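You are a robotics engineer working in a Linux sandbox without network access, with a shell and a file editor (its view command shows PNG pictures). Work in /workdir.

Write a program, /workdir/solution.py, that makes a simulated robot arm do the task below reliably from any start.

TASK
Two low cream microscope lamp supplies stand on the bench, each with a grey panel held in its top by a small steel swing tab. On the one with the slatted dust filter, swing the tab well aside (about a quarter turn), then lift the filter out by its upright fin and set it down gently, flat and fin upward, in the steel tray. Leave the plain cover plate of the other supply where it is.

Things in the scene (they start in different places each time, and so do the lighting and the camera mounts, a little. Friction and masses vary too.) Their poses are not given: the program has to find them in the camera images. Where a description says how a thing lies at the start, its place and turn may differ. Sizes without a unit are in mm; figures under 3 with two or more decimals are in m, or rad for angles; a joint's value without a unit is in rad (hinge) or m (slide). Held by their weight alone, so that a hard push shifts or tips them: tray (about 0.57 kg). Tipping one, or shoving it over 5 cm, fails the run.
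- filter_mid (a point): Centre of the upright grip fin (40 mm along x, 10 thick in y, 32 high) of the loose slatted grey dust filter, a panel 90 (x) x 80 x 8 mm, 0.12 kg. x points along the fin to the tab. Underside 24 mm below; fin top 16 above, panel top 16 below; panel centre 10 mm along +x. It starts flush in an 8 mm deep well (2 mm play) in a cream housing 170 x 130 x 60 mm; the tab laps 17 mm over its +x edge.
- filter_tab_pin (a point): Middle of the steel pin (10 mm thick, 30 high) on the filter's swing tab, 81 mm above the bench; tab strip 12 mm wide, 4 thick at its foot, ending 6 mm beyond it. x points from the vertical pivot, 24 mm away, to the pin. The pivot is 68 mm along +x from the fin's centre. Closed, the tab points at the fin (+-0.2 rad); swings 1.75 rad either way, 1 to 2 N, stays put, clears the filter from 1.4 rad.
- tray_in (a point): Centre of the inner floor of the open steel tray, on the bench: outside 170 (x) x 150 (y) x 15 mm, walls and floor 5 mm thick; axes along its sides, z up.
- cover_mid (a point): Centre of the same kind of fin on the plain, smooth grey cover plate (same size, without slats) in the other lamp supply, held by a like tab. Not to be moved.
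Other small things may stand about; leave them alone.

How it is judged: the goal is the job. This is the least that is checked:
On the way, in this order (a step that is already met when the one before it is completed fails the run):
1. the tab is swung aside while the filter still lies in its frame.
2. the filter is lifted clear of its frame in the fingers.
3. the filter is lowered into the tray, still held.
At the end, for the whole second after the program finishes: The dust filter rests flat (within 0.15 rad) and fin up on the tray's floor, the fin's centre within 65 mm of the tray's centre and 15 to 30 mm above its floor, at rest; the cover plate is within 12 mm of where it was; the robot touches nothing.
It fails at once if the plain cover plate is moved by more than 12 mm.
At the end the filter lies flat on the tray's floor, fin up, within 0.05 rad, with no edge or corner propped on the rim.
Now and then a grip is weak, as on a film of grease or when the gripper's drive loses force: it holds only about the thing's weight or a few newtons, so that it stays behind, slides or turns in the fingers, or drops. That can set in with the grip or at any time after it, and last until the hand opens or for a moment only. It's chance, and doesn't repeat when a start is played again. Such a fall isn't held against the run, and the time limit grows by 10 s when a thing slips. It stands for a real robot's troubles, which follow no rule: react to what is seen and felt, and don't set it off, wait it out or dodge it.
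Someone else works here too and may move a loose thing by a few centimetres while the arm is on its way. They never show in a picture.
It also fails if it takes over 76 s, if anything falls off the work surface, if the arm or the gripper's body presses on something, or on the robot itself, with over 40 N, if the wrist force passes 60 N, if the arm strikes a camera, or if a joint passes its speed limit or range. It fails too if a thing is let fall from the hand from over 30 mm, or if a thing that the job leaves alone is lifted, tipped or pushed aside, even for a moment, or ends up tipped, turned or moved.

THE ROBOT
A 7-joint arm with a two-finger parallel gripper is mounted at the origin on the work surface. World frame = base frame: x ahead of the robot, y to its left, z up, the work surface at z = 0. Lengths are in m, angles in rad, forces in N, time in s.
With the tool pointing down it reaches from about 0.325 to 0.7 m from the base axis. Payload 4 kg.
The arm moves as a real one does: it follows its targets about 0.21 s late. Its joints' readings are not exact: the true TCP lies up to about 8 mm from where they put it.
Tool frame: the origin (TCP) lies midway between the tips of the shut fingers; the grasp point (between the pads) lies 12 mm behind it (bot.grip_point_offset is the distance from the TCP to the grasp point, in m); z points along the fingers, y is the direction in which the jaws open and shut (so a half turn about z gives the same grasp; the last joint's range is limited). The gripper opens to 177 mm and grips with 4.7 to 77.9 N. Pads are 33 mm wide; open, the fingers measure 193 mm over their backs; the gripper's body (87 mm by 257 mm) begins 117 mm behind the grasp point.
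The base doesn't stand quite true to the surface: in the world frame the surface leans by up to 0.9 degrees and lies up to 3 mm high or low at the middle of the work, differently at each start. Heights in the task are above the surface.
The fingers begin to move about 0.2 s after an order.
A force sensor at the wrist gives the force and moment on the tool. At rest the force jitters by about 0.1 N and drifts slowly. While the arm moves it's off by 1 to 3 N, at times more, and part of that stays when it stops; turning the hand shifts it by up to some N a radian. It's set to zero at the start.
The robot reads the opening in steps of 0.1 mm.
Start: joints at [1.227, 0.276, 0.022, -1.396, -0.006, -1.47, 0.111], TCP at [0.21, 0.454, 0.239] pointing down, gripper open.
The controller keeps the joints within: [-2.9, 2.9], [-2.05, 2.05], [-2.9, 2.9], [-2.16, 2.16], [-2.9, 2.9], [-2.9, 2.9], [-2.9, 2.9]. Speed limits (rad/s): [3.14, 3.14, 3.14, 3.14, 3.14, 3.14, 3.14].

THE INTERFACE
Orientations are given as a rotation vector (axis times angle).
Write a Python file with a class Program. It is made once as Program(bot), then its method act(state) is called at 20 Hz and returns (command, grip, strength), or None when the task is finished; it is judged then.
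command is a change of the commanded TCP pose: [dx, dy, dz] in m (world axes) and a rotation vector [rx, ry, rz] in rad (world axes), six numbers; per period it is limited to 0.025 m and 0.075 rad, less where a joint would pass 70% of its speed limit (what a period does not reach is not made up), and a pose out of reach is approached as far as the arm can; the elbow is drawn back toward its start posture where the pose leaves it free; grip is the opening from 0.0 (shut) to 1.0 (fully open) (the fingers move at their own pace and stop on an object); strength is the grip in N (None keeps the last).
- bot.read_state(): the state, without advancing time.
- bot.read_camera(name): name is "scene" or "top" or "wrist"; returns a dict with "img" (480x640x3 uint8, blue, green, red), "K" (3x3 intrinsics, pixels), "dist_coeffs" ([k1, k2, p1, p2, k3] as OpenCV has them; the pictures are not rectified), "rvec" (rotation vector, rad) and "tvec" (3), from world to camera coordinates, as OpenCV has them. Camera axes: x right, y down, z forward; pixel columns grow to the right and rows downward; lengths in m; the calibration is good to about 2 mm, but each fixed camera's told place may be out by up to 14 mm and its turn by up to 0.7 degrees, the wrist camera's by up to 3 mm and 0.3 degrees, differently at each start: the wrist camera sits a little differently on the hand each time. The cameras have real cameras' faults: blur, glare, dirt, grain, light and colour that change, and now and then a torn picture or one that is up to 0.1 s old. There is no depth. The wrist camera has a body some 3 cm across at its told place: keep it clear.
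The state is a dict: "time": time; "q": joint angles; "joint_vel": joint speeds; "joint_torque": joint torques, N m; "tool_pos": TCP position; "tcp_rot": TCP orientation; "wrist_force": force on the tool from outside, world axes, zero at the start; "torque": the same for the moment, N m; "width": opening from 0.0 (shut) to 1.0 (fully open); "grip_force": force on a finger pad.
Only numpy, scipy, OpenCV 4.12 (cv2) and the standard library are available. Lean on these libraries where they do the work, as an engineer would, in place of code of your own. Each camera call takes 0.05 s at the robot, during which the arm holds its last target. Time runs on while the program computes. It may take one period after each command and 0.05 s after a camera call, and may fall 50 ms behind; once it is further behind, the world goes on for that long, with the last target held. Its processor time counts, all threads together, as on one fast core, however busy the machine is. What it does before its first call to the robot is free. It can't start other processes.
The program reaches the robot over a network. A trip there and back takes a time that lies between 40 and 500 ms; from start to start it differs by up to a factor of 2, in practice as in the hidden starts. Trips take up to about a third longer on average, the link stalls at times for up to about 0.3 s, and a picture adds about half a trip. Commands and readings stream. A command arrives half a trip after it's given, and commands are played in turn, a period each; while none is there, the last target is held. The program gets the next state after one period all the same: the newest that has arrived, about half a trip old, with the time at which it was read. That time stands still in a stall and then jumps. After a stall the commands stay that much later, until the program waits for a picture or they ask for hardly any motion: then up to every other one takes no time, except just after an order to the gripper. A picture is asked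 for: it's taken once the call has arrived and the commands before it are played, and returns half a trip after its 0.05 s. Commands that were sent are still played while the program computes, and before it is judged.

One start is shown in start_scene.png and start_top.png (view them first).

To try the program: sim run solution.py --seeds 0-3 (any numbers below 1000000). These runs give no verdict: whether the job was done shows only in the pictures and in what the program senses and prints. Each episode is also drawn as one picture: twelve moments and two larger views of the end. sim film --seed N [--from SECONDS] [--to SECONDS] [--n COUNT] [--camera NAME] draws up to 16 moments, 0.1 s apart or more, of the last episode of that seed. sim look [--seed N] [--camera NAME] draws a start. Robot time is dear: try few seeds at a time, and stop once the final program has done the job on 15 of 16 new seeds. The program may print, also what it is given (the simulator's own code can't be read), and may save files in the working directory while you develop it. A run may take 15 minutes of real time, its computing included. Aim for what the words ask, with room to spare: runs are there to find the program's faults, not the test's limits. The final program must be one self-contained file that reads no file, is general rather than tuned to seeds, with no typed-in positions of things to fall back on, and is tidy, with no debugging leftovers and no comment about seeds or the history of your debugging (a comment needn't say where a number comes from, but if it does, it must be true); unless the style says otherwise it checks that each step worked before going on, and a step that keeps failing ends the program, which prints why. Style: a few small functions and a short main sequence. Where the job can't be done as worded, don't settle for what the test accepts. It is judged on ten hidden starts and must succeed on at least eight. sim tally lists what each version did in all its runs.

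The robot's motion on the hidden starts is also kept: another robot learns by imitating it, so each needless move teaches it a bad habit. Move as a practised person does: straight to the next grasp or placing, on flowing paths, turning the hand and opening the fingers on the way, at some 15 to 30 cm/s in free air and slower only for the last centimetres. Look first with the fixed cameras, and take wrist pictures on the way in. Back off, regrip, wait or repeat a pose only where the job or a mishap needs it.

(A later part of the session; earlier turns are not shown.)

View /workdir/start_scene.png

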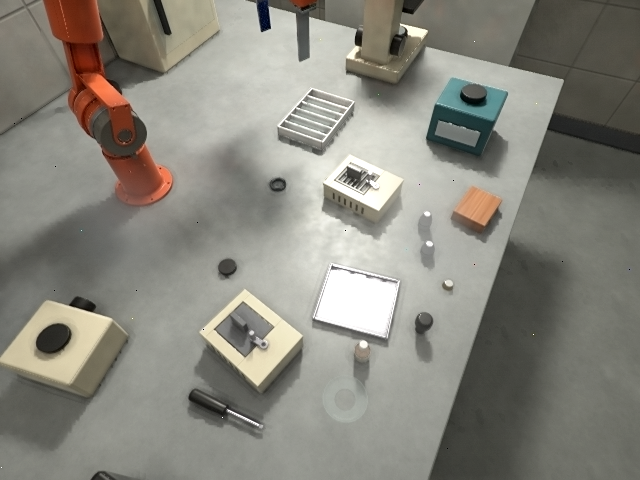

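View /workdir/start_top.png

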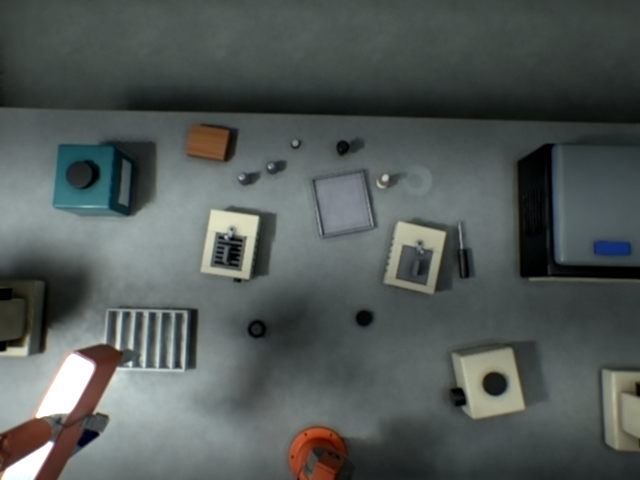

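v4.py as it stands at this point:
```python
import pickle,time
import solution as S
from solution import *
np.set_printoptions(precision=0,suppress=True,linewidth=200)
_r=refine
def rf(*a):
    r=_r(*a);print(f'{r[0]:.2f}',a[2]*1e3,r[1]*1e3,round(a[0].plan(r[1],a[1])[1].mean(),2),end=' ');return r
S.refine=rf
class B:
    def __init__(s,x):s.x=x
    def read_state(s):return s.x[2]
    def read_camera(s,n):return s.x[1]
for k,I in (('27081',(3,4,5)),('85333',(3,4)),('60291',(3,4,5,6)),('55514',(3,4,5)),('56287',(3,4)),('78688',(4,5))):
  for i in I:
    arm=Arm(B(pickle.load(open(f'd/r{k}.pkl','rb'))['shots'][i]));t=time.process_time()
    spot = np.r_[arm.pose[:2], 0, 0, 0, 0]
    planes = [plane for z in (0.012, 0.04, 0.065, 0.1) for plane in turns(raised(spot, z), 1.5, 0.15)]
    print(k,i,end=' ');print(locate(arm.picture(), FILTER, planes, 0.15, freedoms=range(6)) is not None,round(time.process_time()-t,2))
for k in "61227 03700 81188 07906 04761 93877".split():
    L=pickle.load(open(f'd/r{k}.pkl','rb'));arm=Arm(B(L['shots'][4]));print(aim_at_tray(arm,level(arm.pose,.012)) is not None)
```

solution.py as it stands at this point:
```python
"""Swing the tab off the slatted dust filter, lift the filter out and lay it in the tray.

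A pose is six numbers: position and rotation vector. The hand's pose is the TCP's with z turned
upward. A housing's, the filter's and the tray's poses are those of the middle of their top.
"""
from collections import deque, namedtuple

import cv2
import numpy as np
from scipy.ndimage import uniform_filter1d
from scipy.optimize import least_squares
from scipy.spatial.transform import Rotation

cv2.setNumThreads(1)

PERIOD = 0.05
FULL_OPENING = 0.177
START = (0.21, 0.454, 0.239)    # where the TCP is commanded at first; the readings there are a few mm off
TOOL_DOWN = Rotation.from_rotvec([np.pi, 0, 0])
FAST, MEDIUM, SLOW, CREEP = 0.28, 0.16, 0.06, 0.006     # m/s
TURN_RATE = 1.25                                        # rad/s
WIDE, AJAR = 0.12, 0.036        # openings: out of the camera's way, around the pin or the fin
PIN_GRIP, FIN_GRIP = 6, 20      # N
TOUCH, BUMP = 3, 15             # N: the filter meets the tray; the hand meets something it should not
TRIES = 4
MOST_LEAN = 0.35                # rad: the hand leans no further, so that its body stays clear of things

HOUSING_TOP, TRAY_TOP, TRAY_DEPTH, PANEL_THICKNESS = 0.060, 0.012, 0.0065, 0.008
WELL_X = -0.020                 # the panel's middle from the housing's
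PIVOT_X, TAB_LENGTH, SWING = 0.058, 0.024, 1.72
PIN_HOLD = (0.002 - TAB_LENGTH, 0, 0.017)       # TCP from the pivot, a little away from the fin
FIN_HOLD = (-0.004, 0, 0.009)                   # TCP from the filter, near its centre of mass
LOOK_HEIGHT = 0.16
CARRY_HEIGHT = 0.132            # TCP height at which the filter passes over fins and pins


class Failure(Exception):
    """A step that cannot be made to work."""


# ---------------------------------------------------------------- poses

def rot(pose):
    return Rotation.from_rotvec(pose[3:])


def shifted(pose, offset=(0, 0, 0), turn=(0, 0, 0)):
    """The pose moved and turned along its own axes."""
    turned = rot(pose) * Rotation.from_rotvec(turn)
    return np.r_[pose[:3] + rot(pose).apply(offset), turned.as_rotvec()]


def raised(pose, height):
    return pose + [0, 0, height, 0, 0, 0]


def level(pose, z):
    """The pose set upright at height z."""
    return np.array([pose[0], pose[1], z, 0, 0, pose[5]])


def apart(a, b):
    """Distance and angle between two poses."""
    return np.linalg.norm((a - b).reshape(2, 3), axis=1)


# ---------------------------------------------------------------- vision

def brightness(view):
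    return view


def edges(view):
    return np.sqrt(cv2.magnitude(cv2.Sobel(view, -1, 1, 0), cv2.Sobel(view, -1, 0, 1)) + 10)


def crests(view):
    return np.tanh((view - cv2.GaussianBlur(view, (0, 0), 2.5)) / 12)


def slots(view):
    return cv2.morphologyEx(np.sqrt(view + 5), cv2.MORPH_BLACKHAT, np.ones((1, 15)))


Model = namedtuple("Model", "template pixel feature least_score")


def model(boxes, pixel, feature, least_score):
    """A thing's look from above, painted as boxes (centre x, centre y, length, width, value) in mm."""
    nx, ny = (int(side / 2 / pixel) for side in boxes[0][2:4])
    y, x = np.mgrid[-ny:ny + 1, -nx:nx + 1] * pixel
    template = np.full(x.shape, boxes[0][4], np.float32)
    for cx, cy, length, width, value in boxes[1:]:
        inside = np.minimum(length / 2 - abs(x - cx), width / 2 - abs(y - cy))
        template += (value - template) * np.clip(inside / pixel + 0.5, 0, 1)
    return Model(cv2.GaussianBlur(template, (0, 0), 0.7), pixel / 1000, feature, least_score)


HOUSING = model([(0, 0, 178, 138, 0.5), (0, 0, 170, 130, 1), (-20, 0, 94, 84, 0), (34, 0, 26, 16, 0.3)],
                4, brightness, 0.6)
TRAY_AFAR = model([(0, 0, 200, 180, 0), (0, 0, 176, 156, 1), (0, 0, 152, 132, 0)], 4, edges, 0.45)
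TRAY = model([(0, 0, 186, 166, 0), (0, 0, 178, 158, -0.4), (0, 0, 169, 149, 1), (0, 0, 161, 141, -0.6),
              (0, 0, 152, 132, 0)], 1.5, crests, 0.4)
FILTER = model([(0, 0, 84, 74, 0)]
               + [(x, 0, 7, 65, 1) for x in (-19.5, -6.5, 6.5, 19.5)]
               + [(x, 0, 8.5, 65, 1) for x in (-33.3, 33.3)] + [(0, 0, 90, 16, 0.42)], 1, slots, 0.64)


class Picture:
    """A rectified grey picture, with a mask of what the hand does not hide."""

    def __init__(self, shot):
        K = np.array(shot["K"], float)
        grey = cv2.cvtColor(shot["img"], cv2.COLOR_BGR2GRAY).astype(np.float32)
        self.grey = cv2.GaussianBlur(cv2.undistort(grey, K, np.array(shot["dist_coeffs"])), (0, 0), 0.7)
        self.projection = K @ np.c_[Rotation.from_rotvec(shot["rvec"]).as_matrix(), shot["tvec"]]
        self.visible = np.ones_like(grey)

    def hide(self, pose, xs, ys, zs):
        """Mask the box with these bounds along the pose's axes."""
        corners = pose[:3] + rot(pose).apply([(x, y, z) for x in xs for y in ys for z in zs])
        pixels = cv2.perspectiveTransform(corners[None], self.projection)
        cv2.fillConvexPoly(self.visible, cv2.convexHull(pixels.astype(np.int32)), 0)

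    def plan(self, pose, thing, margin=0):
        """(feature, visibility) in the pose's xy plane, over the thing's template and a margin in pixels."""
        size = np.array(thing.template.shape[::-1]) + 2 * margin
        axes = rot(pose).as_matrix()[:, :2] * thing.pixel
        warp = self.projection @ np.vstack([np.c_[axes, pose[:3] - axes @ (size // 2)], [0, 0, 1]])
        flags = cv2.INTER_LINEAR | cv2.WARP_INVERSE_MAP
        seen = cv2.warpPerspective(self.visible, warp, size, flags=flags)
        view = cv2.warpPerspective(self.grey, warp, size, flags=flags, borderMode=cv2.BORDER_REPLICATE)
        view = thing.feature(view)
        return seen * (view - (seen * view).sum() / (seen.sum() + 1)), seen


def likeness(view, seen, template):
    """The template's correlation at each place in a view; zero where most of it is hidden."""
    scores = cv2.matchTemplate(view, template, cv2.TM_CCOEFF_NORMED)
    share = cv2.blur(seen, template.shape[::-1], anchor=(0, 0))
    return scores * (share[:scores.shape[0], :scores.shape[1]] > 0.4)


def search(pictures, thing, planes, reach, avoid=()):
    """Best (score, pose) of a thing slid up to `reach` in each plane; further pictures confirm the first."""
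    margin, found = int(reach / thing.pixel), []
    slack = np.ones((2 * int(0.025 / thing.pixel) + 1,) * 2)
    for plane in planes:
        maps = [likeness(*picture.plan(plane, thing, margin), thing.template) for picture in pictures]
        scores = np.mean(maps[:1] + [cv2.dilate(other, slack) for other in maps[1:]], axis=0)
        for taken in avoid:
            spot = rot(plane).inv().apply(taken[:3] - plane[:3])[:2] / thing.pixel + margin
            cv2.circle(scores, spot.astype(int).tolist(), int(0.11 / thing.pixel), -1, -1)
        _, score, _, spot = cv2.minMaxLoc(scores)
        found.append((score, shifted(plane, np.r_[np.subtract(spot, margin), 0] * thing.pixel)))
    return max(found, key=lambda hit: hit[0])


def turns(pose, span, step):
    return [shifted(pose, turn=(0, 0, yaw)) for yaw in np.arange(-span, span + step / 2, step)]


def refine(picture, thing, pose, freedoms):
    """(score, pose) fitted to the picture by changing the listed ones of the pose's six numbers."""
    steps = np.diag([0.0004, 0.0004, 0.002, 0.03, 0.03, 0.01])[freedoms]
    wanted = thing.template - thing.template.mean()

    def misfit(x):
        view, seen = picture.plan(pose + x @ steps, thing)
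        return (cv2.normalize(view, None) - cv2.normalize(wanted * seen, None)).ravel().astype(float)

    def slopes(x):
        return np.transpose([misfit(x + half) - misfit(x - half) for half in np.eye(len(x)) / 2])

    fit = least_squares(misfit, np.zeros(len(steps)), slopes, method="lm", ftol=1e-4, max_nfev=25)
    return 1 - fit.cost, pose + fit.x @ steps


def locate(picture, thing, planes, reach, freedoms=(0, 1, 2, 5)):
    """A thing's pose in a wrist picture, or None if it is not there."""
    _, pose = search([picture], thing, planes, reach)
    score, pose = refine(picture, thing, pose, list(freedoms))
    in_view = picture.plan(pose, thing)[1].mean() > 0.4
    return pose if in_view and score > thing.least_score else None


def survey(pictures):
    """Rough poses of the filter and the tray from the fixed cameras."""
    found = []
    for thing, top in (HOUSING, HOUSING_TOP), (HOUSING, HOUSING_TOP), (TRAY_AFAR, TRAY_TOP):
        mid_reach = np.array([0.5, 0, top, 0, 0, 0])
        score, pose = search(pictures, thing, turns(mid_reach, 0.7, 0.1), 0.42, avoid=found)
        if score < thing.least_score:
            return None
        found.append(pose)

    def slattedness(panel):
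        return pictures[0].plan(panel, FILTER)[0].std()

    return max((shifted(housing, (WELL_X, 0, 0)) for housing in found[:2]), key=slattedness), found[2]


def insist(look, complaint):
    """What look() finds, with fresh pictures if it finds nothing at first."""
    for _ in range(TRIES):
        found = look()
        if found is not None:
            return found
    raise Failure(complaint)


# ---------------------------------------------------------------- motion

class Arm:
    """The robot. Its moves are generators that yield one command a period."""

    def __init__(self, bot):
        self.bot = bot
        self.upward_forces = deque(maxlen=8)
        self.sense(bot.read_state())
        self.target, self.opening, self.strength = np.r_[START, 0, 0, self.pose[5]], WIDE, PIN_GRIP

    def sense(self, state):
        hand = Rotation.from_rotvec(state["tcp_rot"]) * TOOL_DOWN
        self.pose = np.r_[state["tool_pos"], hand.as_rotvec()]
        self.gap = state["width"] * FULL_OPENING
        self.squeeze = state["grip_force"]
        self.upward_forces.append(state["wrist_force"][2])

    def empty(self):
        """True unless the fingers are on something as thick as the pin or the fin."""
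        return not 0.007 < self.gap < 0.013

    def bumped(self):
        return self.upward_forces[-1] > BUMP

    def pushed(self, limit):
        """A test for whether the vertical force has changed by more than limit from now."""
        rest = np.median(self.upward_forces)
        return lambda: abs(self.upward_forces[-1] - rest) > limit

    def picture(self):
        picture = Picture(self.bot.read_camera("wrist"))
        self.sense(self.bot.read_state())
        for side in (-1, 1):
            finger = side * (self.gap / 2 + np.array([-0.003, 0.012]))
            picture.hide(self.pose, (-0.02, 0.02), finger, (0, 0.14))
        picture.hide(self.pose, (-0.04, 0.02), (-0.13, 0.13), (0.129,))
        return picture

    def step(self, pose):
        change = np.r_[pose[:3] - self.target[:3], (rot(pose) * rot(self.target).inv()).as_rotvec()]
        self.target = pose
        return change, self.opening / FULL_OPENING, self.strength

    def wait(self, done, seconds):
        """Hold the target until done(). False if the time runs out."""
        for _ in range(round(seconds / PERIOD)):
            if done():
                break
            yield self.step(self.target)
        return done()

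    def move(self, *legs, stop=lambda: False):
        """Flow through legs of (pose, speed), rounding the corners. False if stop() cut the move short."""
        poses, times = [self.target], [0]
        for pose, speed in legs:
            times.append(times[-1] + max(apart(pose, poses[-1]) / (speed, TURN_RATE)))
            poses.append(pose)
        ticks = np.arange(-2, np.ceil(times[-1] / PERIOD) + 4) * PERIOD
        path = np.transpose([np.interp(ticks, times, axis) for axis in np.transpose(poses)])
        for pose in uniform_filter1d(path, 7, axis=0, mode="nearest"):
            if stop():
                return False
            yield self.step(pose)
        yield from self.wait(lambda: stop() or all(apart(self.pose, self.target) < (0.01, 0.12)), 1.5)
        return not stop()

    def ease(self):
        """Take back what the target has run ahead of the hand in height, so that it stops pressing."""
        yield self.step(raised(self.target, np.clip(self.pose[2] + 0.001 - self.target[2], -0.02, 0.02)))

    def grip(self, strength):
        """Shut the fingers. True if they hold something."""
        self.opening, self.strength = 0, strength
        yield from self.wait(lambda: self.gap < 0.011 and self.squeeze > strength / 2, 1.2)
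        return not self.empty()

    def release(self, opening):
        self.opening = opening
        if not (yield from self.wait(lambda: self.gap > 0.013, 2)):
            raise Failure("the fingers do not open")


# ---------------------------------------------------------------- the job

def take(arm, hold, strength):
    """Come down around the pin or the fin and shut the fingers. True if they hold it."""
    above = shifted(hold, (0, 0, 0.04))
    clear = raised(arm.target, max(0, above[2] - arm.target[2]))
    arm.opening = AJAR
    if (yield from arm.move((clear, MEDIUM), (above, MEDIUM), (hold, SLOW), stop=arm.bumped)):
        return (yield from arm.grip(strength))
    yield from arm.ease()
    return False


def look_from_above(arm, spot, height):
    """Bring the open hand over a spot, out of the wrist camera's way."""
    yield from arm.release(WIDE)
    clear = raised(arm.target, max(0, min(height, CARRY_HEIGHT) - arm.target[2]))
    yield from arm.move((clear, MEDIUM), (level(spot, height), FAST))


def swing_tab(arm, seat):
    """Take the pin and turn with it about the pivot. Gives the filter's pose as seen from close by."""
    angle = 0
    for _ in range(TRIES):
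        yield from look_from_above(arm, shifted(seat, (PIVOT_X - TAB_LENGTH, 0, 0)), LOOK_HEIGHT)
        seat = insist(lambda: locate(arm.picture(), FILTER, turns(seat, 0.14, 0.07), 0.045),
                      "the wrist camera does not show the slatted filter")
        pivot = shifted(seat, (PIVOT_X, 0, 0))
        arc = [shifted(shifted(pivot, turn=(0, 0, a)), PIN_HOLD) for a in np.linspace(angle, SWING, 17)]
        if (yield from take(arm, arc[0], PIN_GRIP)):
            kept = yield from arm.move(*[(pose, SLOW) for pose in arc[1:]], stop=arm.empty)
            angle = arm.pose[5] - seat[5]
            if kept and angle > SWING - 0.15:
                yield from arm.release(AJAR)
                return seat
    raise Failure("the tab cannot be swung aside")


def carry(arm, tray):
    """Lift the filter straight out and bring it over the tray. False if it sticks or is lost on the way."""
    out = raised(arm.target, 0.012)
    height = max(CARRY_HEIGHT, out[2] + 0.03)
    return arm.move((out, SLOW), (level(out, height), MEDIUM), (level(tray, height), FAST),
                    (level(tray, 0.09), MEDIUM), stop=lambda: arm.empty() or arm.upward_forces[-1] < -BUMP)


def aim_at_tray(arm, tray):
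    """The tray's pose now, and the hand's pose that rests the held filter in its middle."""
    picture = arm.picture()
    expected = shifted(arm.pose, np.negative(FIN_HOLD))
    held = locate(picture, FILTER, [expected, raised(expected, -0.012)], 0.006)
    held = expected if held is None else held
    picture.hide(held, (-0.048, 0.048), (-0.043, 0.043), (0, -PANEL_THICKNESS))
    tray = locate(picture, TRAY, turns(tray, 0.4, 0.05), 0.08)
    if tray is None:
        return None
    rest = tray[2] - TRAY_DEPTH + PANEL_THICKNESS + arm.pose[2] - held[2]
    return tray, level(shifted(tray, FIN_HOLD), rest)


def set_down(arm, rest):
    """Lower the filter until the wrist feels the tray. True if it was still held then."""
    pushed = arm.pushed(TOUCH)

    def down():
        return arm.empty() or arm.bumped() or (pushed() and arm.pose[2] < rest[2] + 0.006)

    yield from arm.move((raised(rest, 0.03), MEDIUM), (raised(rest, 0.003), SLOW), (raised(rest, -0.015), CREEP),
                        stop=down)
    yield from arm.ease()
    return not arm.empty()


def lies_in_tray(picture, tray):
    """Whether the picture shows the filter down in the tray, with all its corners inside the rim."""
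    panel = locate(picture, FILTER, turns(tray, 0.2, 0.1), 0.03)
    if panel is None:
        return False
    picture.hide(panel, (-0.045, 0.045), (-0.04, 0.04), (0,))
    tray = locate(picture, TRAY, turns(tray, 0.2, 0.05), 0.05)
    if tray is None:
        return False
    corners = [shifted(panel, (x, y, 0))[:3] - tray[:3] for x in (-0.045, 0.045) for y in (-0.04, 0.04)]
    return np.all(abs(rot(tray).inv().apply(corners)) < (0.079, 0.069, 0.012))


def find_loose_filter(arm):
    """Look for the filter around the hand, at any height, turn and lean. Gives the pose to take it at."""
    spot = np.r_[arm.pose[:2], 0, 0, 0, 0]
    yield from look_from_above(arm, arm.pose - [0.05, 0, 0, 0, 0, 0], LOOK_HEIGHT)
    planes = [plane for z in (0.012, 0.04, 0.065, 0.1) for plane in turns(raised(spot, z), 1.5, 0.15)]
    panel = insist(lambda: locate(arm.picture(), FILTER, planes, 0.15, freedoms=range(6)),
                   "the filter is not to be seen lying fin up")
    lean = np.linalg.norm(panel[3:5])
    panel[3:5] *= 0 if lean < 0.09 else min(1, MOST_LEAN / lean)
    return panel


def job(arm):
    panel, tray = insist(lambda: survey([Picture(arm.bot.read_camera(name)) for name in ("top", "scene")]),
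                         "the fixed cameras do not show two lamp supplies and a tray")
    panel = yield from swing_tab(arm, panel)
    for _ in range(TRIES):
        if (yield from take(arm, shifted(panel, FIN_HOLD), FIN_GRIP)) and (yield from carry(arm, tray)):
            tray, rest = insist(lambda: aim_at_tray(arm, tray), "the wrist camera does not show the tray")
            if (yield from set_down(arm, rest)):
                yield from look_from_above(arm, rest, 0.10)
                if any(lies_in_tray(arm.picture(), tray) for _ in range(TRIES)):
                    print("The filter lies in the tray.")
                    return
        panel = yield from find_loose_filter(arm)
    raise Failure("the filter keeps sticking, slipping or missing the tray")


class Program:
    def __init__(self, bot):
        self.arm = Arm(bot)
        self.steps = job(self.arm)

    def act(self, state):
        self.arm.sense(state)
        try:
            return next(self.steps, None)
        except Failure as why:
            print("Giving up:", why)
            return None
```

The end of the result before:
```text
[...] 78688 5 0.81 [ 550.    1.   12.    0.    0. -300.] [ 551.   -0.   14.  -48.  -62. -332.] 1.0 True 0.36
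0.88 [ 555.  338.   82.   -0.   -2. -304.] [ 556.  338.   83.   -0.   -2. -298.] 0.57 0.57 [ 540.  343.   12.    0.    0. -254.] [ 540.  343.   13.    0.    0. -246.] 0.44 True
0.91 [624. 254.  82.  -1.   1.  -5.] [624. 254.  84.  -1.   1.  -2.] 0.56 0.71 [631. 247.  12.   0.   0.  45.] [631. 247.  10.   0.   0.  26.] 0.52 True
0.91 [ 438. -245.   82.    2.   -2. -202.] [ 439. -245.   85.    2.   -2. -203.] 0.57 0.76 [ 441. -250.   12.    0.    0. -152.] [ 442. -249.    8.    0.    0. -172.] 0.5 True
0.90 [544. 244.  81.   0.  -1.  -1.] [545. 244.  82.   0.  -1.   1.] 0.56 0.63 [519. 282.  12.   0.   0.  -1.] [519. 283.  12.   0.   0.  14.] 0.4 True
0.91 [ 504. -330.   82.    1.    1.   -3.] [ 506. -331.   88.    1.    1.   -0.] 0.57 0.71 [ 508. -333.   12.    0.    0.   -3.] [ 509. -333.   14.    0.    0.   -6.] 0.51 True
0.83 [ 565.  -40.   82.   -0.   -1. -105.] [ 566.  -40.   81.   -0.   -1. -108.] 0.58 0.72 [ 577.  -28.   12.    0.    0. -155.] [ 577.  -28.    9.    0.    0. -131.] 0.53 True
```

```bash
cd /workdir; python3 - <<'E'
s=open('solution.py').read()
s=s.replace("scores.shape[1]] > 0.4)","scores.shape[1]] > 0.25)").replace("zero where most of it is hidden","zero where little of it is in view")
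s=s.replace("in_view = picture.plan(pose, thing)[1].mean() > 0.4","in_view = np.average(picture.plan(pose, thing)[1], weights=abs(thing.template)) > 0.4")
open('solution.py','w').write(s)
E
cat > v5.py <<'E'
import pickle,glob,sys
import solution as S
from solution import *
np.set_printoptions(precision=2,suppress=True,linewidth=220)
_r=refine;out=[]
def rf(*a):
    r=_r(*a);out.append((r[0],r[1],np.average(a[0].plan(r[1],a[1])[1],weights=abs(a[1].template))));return r
S.refine=rf
class B:
    def __init__(s,x):s.x=x
    def read_state(s):return s.x[2]
    def read_camera(s,n):return s.x[1]
R={f[3:8]:pickle.load(open(f,'rb')) for f in sorted(glob.glob('d/r*.pkl'))}
def norm(sig,eps):
    def f(v):
        b=slots(v);return b/(cv2.blur(b,sig)+eps)
    return f
for name,f in (('plain',slots),('n13',norm((13,5),.3)),('n13b',norm((13,5),.7)),('n26',norm((26,9),.3)),('sqrt',lambda v:np.sqrt(slots(v)+.3))):
    F=FILTER._replace(feature=f);print(name)
    out.clear()
    for k,L in R.items(): locate(Arm(B(L['shots'][2])).picture(),F,turns(L['fits'][0][2][1]+[.01,.01,0,0,0,.03],.14,.07),.045)
    print(' seat',np.array([o[0] for o in out]),'dz',np.array([(o[1][2]-L['fits'][0][2][1][2])*1e3 for o,L in zip(out,R.values())]).round(1));out.clear()
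    for k,i in [('27081',3),('27081',4),('85333',3),('85333',4),('55514',3),('56287',3),('56287',4),('78688',4),('60291',3),('60291',4),('60291',5),('55514',5)]:
        arm=Arm(B(R[k]['shots'][i]));spot=np.r_[arm.pose[:2],0,0,0,0]
        locate(arm.picture(),F,[p for z in (0.012,0.04,0.065,0.1) for p in turns(raised(spot,z),1.5,.15)],.15,range(6))
    print(' loose',np.array([o[0] for o in out[:8]]),'absent',np.array([o[0] for o in out[8:]]))
out.clear()
for k in "61227 03700 81188 07906 04761 93877".split():
    arm=Arm(B(R[k]['shots'][4]));aim_at_tray(arm,level(arm.pose,.012));print(np.r_[out[-2][2],out[-1][0],out[-1][2]],(out[-1][1]*1e3).round())
E
OMP_NUM_THREADS=1 python3 v5.py
```

```bash
cd /workdir; cat solution.py
```

```text
plain
 seat [0.91 0.87 0.86 0.87 0.87 0.88 0.85 0.88 0.8  0.85 0.88 0.81] dz [ 0.1  0.  -0.1  0.   0.1 -0.  -0.1 -0.1 -0.1 -0.1  0.  -0.1]
 loose [0.73 0.57 0.86 0.65 0.91 0.85 0.7  0.81] absent [0.41 0.27 0.22 0.21]
n13
 seat [0.88 0.85 0.85 0.86 0.87 0.86 0.85 0.86 0.83 0.87 0.86 0.83] dz [1.7 1.6 0.8 1.5 1.1 1.2 0.5 1.6 1.5 0.8 1.4 1. ]
 loose [0.83 0.47 0.86 0.65 0.91 0.84 0.69 0.88] absent [0.45 0.27 0.41 0.23]
n13b
 seat [0.89 0.86 0.87 0.87 0.88 0.87 0.86 0.87 0.84 0.88 0.87 0.84] dz [1.6 1.8 0.8 1.3 1.1 1.2 0.4 1.4 1.3 0.6 1.2 1.1]
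 loose [0.82 0.55 0.87 0.66 0.92 0.84 0.7  0.88] absent [0.45 0.27 0.47 0.23]
n26
 seat [0.87 0.83 0.84 0.85 0.86 0.85 0.84 0.86 0.81 0.86 0.85 0.81] dz [1.4 1.3 0.3 0.7 0.6 0.5 0.1 1.1 0.5 0.2 0.4 0.4]
 loose [0.8  0.47 0.86 0.61 0.88 0.83 0.68 0.87] absent [0.32 0.26 0.48 0.21]
sqrt
 seat [0.91 0.86 0.86 0.87 0.87 0.88 0.85 0.88 0.82 0.86 0.88 0.82] dz [1.4 1.3 0.9 0.7 1.4 0.9 0.4 1.2 1.  0.1 0.9 1.2]
 loose [0.77 0.57 0.86 0.64 0.92 0.84 0.69 0.84] absent [0.42 0.27 0.48 0.21]
[0.54 0.71 0.69] [ 530.  345.   15.    0.    0. -241.]
[0.53 0.71 0.71] [631. 247.  10.   0.   0.  26.]
[0.54 0.76 0.73] [ 442. -249.    8.    0.    0. -172.]
[0.53 0.63 0.55] [519. 283.  12.   0.   0.  14.]
[0.54 0.71 0.77] [ 509. -333.   14.    0.    0.   -6.]
[0.55 0.72 0.79] [ 577.  -28.    9.    0.    0. -131.]
```

```text
"""Swing the tab off the slatted dust filter, lift the filter out and lay it in the tray.

A pose is six numbers: position and rotation vector. The hand's pose is the TCP's with z turned
upward. A housing's, the filter's and the tray's poses are those of the middle of their top.
"""
from collections import deque, namedtuple

import cv2
import numpy as np
from scipy.ndimage import uniform_filter1d
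from scipy.optimize import least_squares
from scipy.spatial.transform import Rotation

cv2.setNumThreads(1)

PERIOD = 0.05
FULL_OPENING = 0.177
START = (0.21, 0.454, 0.239)    # where the TCP is commanded at first; the readings there are a few mm off
TOOL_DOWN = Rotation.from_rotvec([np.pi, 0, 0])
FAST, MEDIUM, SLOW, CREEP = 0.28, 0.16, 0.06, 0.006     # m/s
TURN_RATE = 1.25                                        # rad/s
WIDE, AJAR = 0.12, 0.036        # openings: out of the camera's way, around the pin or the fin
PIN_GRIP, FIN_GRIP = 6, 20      # N
TOUCH, BUMP = 3, 15             # N: the filter meets the tray; the hand meets something it should not
TRIES = 4
MOST_LEAN = 0.35                # rad: the hand leans no further, so that its body stays clear of things

HOUSING_TOP, TRAY_TOP, TRAY_DEPTH, PANEL_THICKNESS = 0.060, 0.012, 0.0065, 0.008
WELL_X = -0.020                 # the panel's middle from the housing's
PIVOT_X, TAB_LENGTH, SWING = 0.058, 0.024, 1.72
PIN_HOLD = (0.002 - TAB_LENGTH, 0, 0.017)       # TCP from the pivot, a little away from the fin
FIN_HOLD = (-0.004, 0, 0.009)                   # TCP from the filter, near its centre of mass
LOOK_HEIGHT = 0.16
CARRY_HEIGHT = 0.132            # TCP height at which the filter passes over fins and pins


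class Failure(Exception):
    """A step that cannot be made to work."""


# ---------------------------------------------------------------- poses

def rot(pose):
    return Rotation.from_rotvec(pose[3:])


def shifted(pose, offset=(0, 0, 0), turn=(0, 0, 0)):
    """The pose moved and turned along its own axes."""
    turned = rot(pose) * Rotation.from_rotvec(turn)
    return np.r_[pose[:3] + rot(pose).apply(offset), turned.as_rotvec()]


def raised(pose, height):
    return pose + [0, 0, height, 0, 0, 0]


def level(pose, z):
    """The pose set upright at height z."""
    return np.array([pose[0], pose[1], z, 0, 0, pose[5]])


def apart(a, b):
    """Distance and angle between two poses."""
    return np.linalg.norm((a - b).reshape(2, 3), axis=1)


# ---------------------------------------------------------------- vision

def brightness(view):
    return view


def edges(view):
    return np.sqrt(cv2.magnitude(cv2.Sobel(view, -1, 1, 0), cv2.Sobel(view, -1, 0, 1)) + 10)


def crests(view):
    return np.tanh((view - cv2.GaussianBlur(view, (0, 0), 2.5)) / 12)


def slots(view):
    return cv2.morphologyEx(np.sqrt(view + 5), cv2.MORPH_BLACKHAT, np.ones((1, 15)))


Model = namedtuple("Model", "template pixel feature least_score")


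def model(boxes, pixel, feature, least_score):
    """A thing's look from above, painted as boxes (centre x, centre y, length, width, value) in mm."""
    nx, ny = (int(side / 2 / pixel) for side in boxes[0][2:4])
    y, x = np.mgrid[-ny:ny + 1, -nx:nx + 1] * pixel
    template = np.full(x.shape, boxes[0][4], np.float32)
    for cx, cy, length, width, value in boxes[1:]:
        inside = np.minimum(length / 2 - abs(x - cx), width / 2 - abs(y - cy))
        template += (value - template) * np.clip(inside / pixel + 0.5, 0, 1)
    return Model(cv2.GaussianBlur(template, (0, 0), 0.7), pixel / 1000, feature, least_score)


HOUSING = model([(0, 0, 178, 138, 0.5), (0, 0, 170, 130, 1), (-20, 0, 94, 84, 0), (34, 0, 26, 16, 0.3)],
                4, brightness, 0.6)
TRAY_AFAR = model([(0, 0, 200, 180, 0), (0, 0, 176, 156, 1), (0, 0, 152, 132, 0)], 4, edges, 0.45)
TRAY = model([(0, 0, 186, 166, 0), (0, 0, 178, 158, -0.4), (0, 0, 169, 149, 1), (0, 0, 161, 141, -0.6),
              (0, 0, 152, 132, 0)], 1.5, crests, 0.4)
FILTER = model([(0, 0, 84, 74, 0)]
               + [(x, 0, 7, 65, 1) for x in (-19.5, -6.5, 6.5, 19.5)]
               + [(x, 0, 8.5, 65, 1) for x in (-33.3, 33.3)] + [(0, 0, 90, 16, 0.42)], 1, slots, 0.64)


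class Picture:
    """A rectified grey picture, with a mask of what the hand does not hide."""

    def __init__(self, shot):
        K = np.array(shot["K"], float)
        grey = cv2.cvtColor(shot["img"], cv2.COLOR_BGR2GRAY).astype(np.float32)
        self.grey = cv2.GaussianBlur(cv2.undistort(grey, K, np.array(shot["dist_coeffs"])), (0, 0), 0.7)
        self.projection = K @ np.c_[Rotation.from_rotvec(shot["rvec"]).as_matrix(), shot["tvec"]]
        self.visible = np.ones_like(grey)

    def hide(self, pose, xs, ys, zs):
        """Mask the box with these bounds along the pose's axes."""
        corners = pose[:3] + rot(pose).apply([(x, y, z) for x in xs for y in ys for z in zs])
        pixels = cv2.perspectiveTransform(corners[None], self.projection)
        cv2.fillConvexPoly(self.visible, cv2.convexHull(pixels.astype(np.int32)), 0)

    def plan(self, pose, thing, margin=0):
        """(feature, visibility) in the pose's xy plane, over the thing's template and a margin in pixels."""
        size = np.array(thing.template.shape[::-1]) + 2 * margin
        axes = rot(pose).as_matrix()[:, :2] * thing.pixel
        warp = self.projection @ np.vstack([np.c_[axes, pose[:3] - axes @ (size // 2)], [0, 0, 1]])
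        flags = cv2.INTER_LINEAR | cv2.WARP_INVERSE_MAP
        seen = cv2.warpPerspective(self.visible, warp, size, flags=flags)
        view = cv2.warpPerspective(self.grey, warp, size, flags=flags, borderMode=cv2.BORDER_REPLICATE)
        view = thing.feature(view)
        return seen * (view - (seen * view).sum() / (seen.sum() + 1)), seen


def likeness(view, seen, template):
    """The template's correlation at each place in a view; zero where little of it is in view."""
    scores = cv2.matchTemplate(view, template, cv2.TM_CCOEFF_NORMED)
    share = cv2.blur(seen, template.shape[::-1], anchor=(0, 0))
    return scores * (share[:scores.shape[0], :scores.shape[1]] > 0.25)


def search(pictures, thing, planes, reach, avoid=()):
    """Best (score, pose) of a thing slid up to `reach` in each plane; further pictures confirm the first."""
    margin, found = int(reach / thing.pixel), []
    slack = np.ones((2 * int(0.025 / thing.pixel) + 1,) * 2)
    for plane in planes:
        maps = [likeness(*picture.plan(plane, thing, margin), thing.template) for picture in pictures]
        scores = np.mean(maps[:1] + [cv2.dilate(other, slack) for other in maps[1:]], axis=0)
        for taken in avoid:
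            spot = rot(plane).inv().apply(taken[:3] - plane[:3])[:2] / thing.pixel + margin
            cv2.circle(scores, spot.astype(int).tolist(), int(0.11 / thing.pixel), -1, -1)
        _, score, _, spot = cv2.minMaxLoc(scores)
        found.append((score, shifted(plane, np.r_[np.subtract(spot, margin), 0] * thing.pixel)))
    return max(found, key=lambda hit: hit[0])


def turns(pose, span, step):
    return [shifted(pose, turn=(0, 0, yaw)) for yaw in np.arange(-span, span + step / 2, step)]


def refine(picture, thing, pose, freedoms):
    """(score, pose) fitted to the picture by changing the listed ones of the pose's six numbers."""
    steps = np.diag([0.0004, 0.0004, 0.002, 0.03, 0.03, 0.01])[freedoms]
    wanted = thing.template - thing.template.mean()

    def misfit(x):
        view, seen = picture.plan(pose + x @ steps, thing)
        return (cv2.normalize(view, None) - cv2.normalize(wanted * seen, None)).ravel().astype(float)

    def slopes(x):
        return np.transpose([misfit(x + half) - misfit(x - half) for half in np.eye(len(x)) / 2])

    fit = least_squares(misfit, np.zeros(len(steps)), slopes, method="lm", ftol=1e-4, max_nfev=25)
    return 1 - fit.cost, pose + fit.x @ steps


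def locate(picture, thing, planes, reach, freedoms=(0, 1, 2, 5)):
    """A thing's pose in a wrist picture, or None if it is not there."""
    _, pose = search([picture], thing, planes, reach)
    score, pose = refine(picture, thing, pose, list(freedoms))
    in_view = np.average(picture.plan(pose, thing)[1], weights=abs(thing.template)) > 0.4
    return pose if in_view and score > thing.least_score else None


def survey(pictures):
    """Rough poses of the filter and the tray from the fixed cameras."""
    found = []
    for thing, top in (HOUSING, HOUSING_TOP), (HOUSING, HOUSING_TOP), (TRAY_AFAR, TRAY_TOP):
        mid_reach = np.array([0.5, 0, top, 0, 0, 0])
        score, pose = search(pictures, thing, turns(mid_reach, 0.7, 0.1), 0.42, avoid=found)
        if score < thing.least_score:
            return None
        found.append(pose)

    def slattedness(panel):
        return pictures[0].plan(panel, FILTER)[0].std()

    return max((shifted(housing, (WELL_X, 0, 0)) for housing in found[:2]), key=slattedness), found[2]


def insist(look, complaint):
    """What look() finds, with fresh pictures if it finds nothing at first."""
    for _ in range(TRIES):
        found = look()
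        if found is not None:
            return found
    raise Failure(complaint)


# ---------------------------------------------------------------- motion

class Arm:
    """The robot. Its moves are generators that yield one command a period."""

    def __init__(self, bot):
        self.bot = bot
        self.upward_forces = deque(maxlen=8)
        self.sense(bot.read_state())
        self.target, self.opening, self.strength = np.r_[START, 0, 0, self.pose[5]], WIDE, PIN_GRIP

    def sense(self, state):
        hand = Rotation.from_rotvec(state["tcp_rot"]) * TOOL_DOWN
        self.pose = np.r_[state["tool_pos"], hand.as_rotvec()]
        self.gap = state["width"] * FULL_OPENING
        self.squeeze = state["grip_force"]
        self.upward_forces.append(state["wrist_force"][2])

    def empty(self):
        """True unless the fingers are on something as thick as the pin or the fin."""
        return not 0.007 < self.gap < 0.013

    def bumped(self):
        return self.upward_forces[-1] > BUMP

    def pushed(self, limit):
        """A test for whether the vertical force has changed by more than limit from now."""
        rest = np.median(self.upward_forces)
        return lambda: abs(self.upward_forces[-1] - rest) > limit

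    def picture(self):
        picture = Picture(self.bot.read_camera("wrist"))
        self.sense(self.bot.read_state())
        for side in (-1, 1):
            finger = side * (self.gap / 2 + np.array([-0.003, 0.012]))
            picture.hide(self.pose, (-0.02, 0.02), finger, (0, 0.14))
        picture.hide(self.pose, (-0.04, 0.02), (-0.13, 0.13), (0.129,))
        return picture

    def step(self, pose):
        change = np.r_[pose[:3] - self.target[:3], (rot(pose) * rot(self.target).inv()).as_rotvec()]
        self.target = pose
        return change, self.opening / FULL_OPENING, self.strength

    def wait(self, done, seconds):
        """Hold the target until done(). False if the time runs out."""
        for _ in range(round(seconds / PERIOD)):
            if done():
                break
            yield self.step(self.target)
        return done()

    def move(self, *legs, stop=lambda: False):
        """Flow through legs of (pose, speed), rounding the corners. False if stop() cut the move short."""
        poses, times = [self.target], [0]
        for pose, speed in legs:
            times.append(times[-1] + max(apart(pose, poses[-1]) / (speed, TURN_RATE)))
            poses.append(pose)
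        ticks = np.arange(-2, np.ceil(times[-1] / PERIOD) + 4) * PERIOD
        path = np.transpose([np.interp(ticks, times, axis) for axis in np.transpose(poses)])
        for pose in uniform_filter1d(path, 7, axis=0, mode="nearest"):
            if stop():
                return False
            yield self.step(pose)
        yield from self.wait(lambda: stop() or all(apart(self.pose, self.target) < (0.01, 0.12)), 1.5)
        return not stop()

    def ease(self):
        """Take back what the target has run ahead of the hand in height, so that it stops pressing."""
        yield self.step(raised(self.target, np.clip(self.pose[2] + 0.001 - self.target[2], -0.02, 0.02)))

    def grip(self, strength):
        """Shut the fingers. True if they hold something."""
        self.opening, self.strength = 0, strength
        yield from self.wait(lambda: self.gap < 0.011 and self.squeeze > strength / 2, 1.2)
        return not self.empty()

    def release(self, opening):
        self.opening = opening
        if not (yield from self.wait(lambda: self.gap > 0.013, 2)):
            raise Failure("the fingers do not open")


# ---------------------------------------------------------------- the job

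def take(arm, hold, strength):
    """Come down around the pin or the fin and shut the fingers. True if they hold it."""
    above = shifted(hold, (0, 0, 0.04))
    clear = raised(arm.target, max(0, above[2] - arm.target[2]))
    arm.opening = AJAR
    if (yield from arm.move((clear, MEDIUM), (above, MEDIUM), (hold, SLOW), stop=arm.bumped)):
        return (yield from arm.grip(strength))
    yield from arm.ease()
    return False


def look_from_above(arm, spot, height):
    """Bring the open hand over a spot, out of the wrist camera's way."""
    yield from arm.release(WIDE)
    clear = raised(arm.target, max(0, min(height, CARRY_HEIGHT) - arm.target[2]))
    yield from arm.move((clear, MEDIUM), (level(spot, height), FAST))


def swing_tab(arm, seat):
    """Take the pin and turn with it about the pivot. Gives the filter's pose as seen from close by."""
    angle = 0
    for _ in range(TRIES):
        yield from look_from_above(arm, shifted(seat, (PIVOT_X - TAB_LENGTH, 0, 0)), LOOK_HEIGHT)
        seat = insist(lambda: locate(arm.picture(), FILTER, turns(seat, 0.14, 0.07), 0.045),
                      "the wrist camera does not show the slatted filter")
        pivot = shifted(seat, (PIVOT_X, 0, 0))
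        arc = [shifted(shifted(pivot, turn=(0, 0, a)), PIN_HOLD) for a in np.linspace(angle, SWING, 17)]
        if (yield from take(arm, arc[0], PIN_GRIP)):
            kept = yield from arm.move(*[(pose, SLOW) for pose in arc[1:]], stop=arm.empty)
            angle = arm.pose[5] - seat[5]
            if kept and angle > SWING - 0.15:
                yield from arm.release(AJAR)
                return seat
    raise Failure("the tab cannot be swung aside")


def carry(arm, tray):
    """Lift the filter straight out and bring it over the tray. False if it sticks or is lost on the way."""
    out = raised(arm.target, 0.012)
    height = max(CARRY_HEIGHT, out[2] + 0.03)
    return arm.move((out, SLOW), (level(out, height), MEDIUM), (level(tray, height), FAST),
                    (level(tray, 0.09), MEDIUM), stop=lambda: arm.empty() or arm.upward_forces[-1] < -BUMP)


def aim_at_tray(arm, tray):
    """The tray's pose now, and the hand's pose that rests the held filter in its middle."""
    picture = arm.picture()
    expected = shifted(arm.pose, np.negative(FIN_HOLD))
    held = locate(picture, FILTER, [expected, raised(expected, -0.012)], 0.006)
    held = expected if held is None else held
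    picture.hide(held, (-0.048, 0.048), (-0.043, 0.043), (0, -PANEL_THICKNESS))
    tray = locate(picture, TRAY, turns(tray, 0.4, 0.05), 0.08)
    if tray is None:
        return None
    rest = tray[2] - TRAY_DEPTH + PANEL_THICKNESS + arm.pose[2] - held[2]
    return tray, level(shifted(tray, FIN_HOLD), rest)


def set_down(arm, rest):
    """Lower the filter until the wrist feels the tray. True if it was still held then."""
    pushed = arm.pushed(TOUCH)

    def down():
        return arm.empty() or arm.bumped() or (pushed() and arm.pose[2] < rest[2] + 0.006)

    yield from arm.move((raised(rest, 0.03), MEDIUM), (raised(rest, 0.003), SLOW), (raised(rest, -0.015), CREEP),
                        stop=down)
    yield from arm.ease()
    return not arm.empty()


def lies_in_tray(picture, tray):
    """Whether the picture shows the filter down in the tray, with all its corners inside the rim."""
    panel = locate(picture, FILTER, turns(tray, 0.2, 0.1), 0.03)
    if panel is None:
        return False
    picture.hide(panel, (-0.045, 0.045), (-0.04, 0.04), (0,))
    tray = locate(picture, TRAY, turns(tray, 0.2, 0.05), 0.05)
    if tray is None:
        return False
    corners = [shifted(panel, (x, y, 0))[:3] - tray[:3] for x in (-0.045, 0.045) for y in (-0.04, 0.04)]
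    return np.all(abs(rot(tray).inv().apply(corners)) < (0.079, 0.069, 0.012))


def find_loose_filter(arm):
    """Look for the filter around the hand, at any height, turn and lean. Gives the pose to take it at."""
    spot = np.r_[arm.pose[:2], 0, 0, 0, 0]
    yield from look_from_above(arm, arm.pose - [0.05, 0, 0, 0, 0, 0], LOOK_HEIGHT)
    planes = [plane for z in (0.012, 0.04, 0.065, 0.1) for plane in turns(raised(spot, z), 1.5, 0.15)]
    panel = insist(lambda: locate(arm.picture(), FILTER, planes, 0.15, freedoms=range(6)),
                   "the filter is not to be seen lying fin up")
    lean = np.linalg.norm(panel[3:5])
    panel[3:5] *= 0 if lean < 0.09 else min(1, MOST_LEAN / lean)
    return panel


def job(arm):
    panel, tray = insist(lambda: survey([Picture(arm.bot.read_camera(name)) for name in ("top", "scene")]),
                         "the fixed cameras do not show two lamp supplies and a tray")
    panel = yield from swing_tab(arm, panel)
    for _ in range(TRIES):
        if (yield from take(arm, shifted(panel, FIN_HOLD), FIN_GRIP)) and (yield from carry(arm, tray)):
            tray, rest = insist(lambda: aim_at_tray(arm, tray), "the wrist camera does not show the tray")
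            if (yield from set_down(arm, rest)):
                yield from look_from_above(arm, rest, 0.10)
                if any(lies_in_tray(arm.picture(), tray) for _ in range(TRIES)):
                    print("The filter lies in the tray.")
                    return
        panel = yield from find_loose_filter(arm)
    raise Failure("the filter keeps sticking, slipping or missing the tray")


class Program:
    def __init__(self, bot):
        self.arm = Arm(bot)
        self.steps = job(self.arm)

    def act(self, state):
        self.arm.sense(state)
        try:
            return next(self.steps, None)
        except Failure as why:
            print("Giving up:", why)
            return None
```

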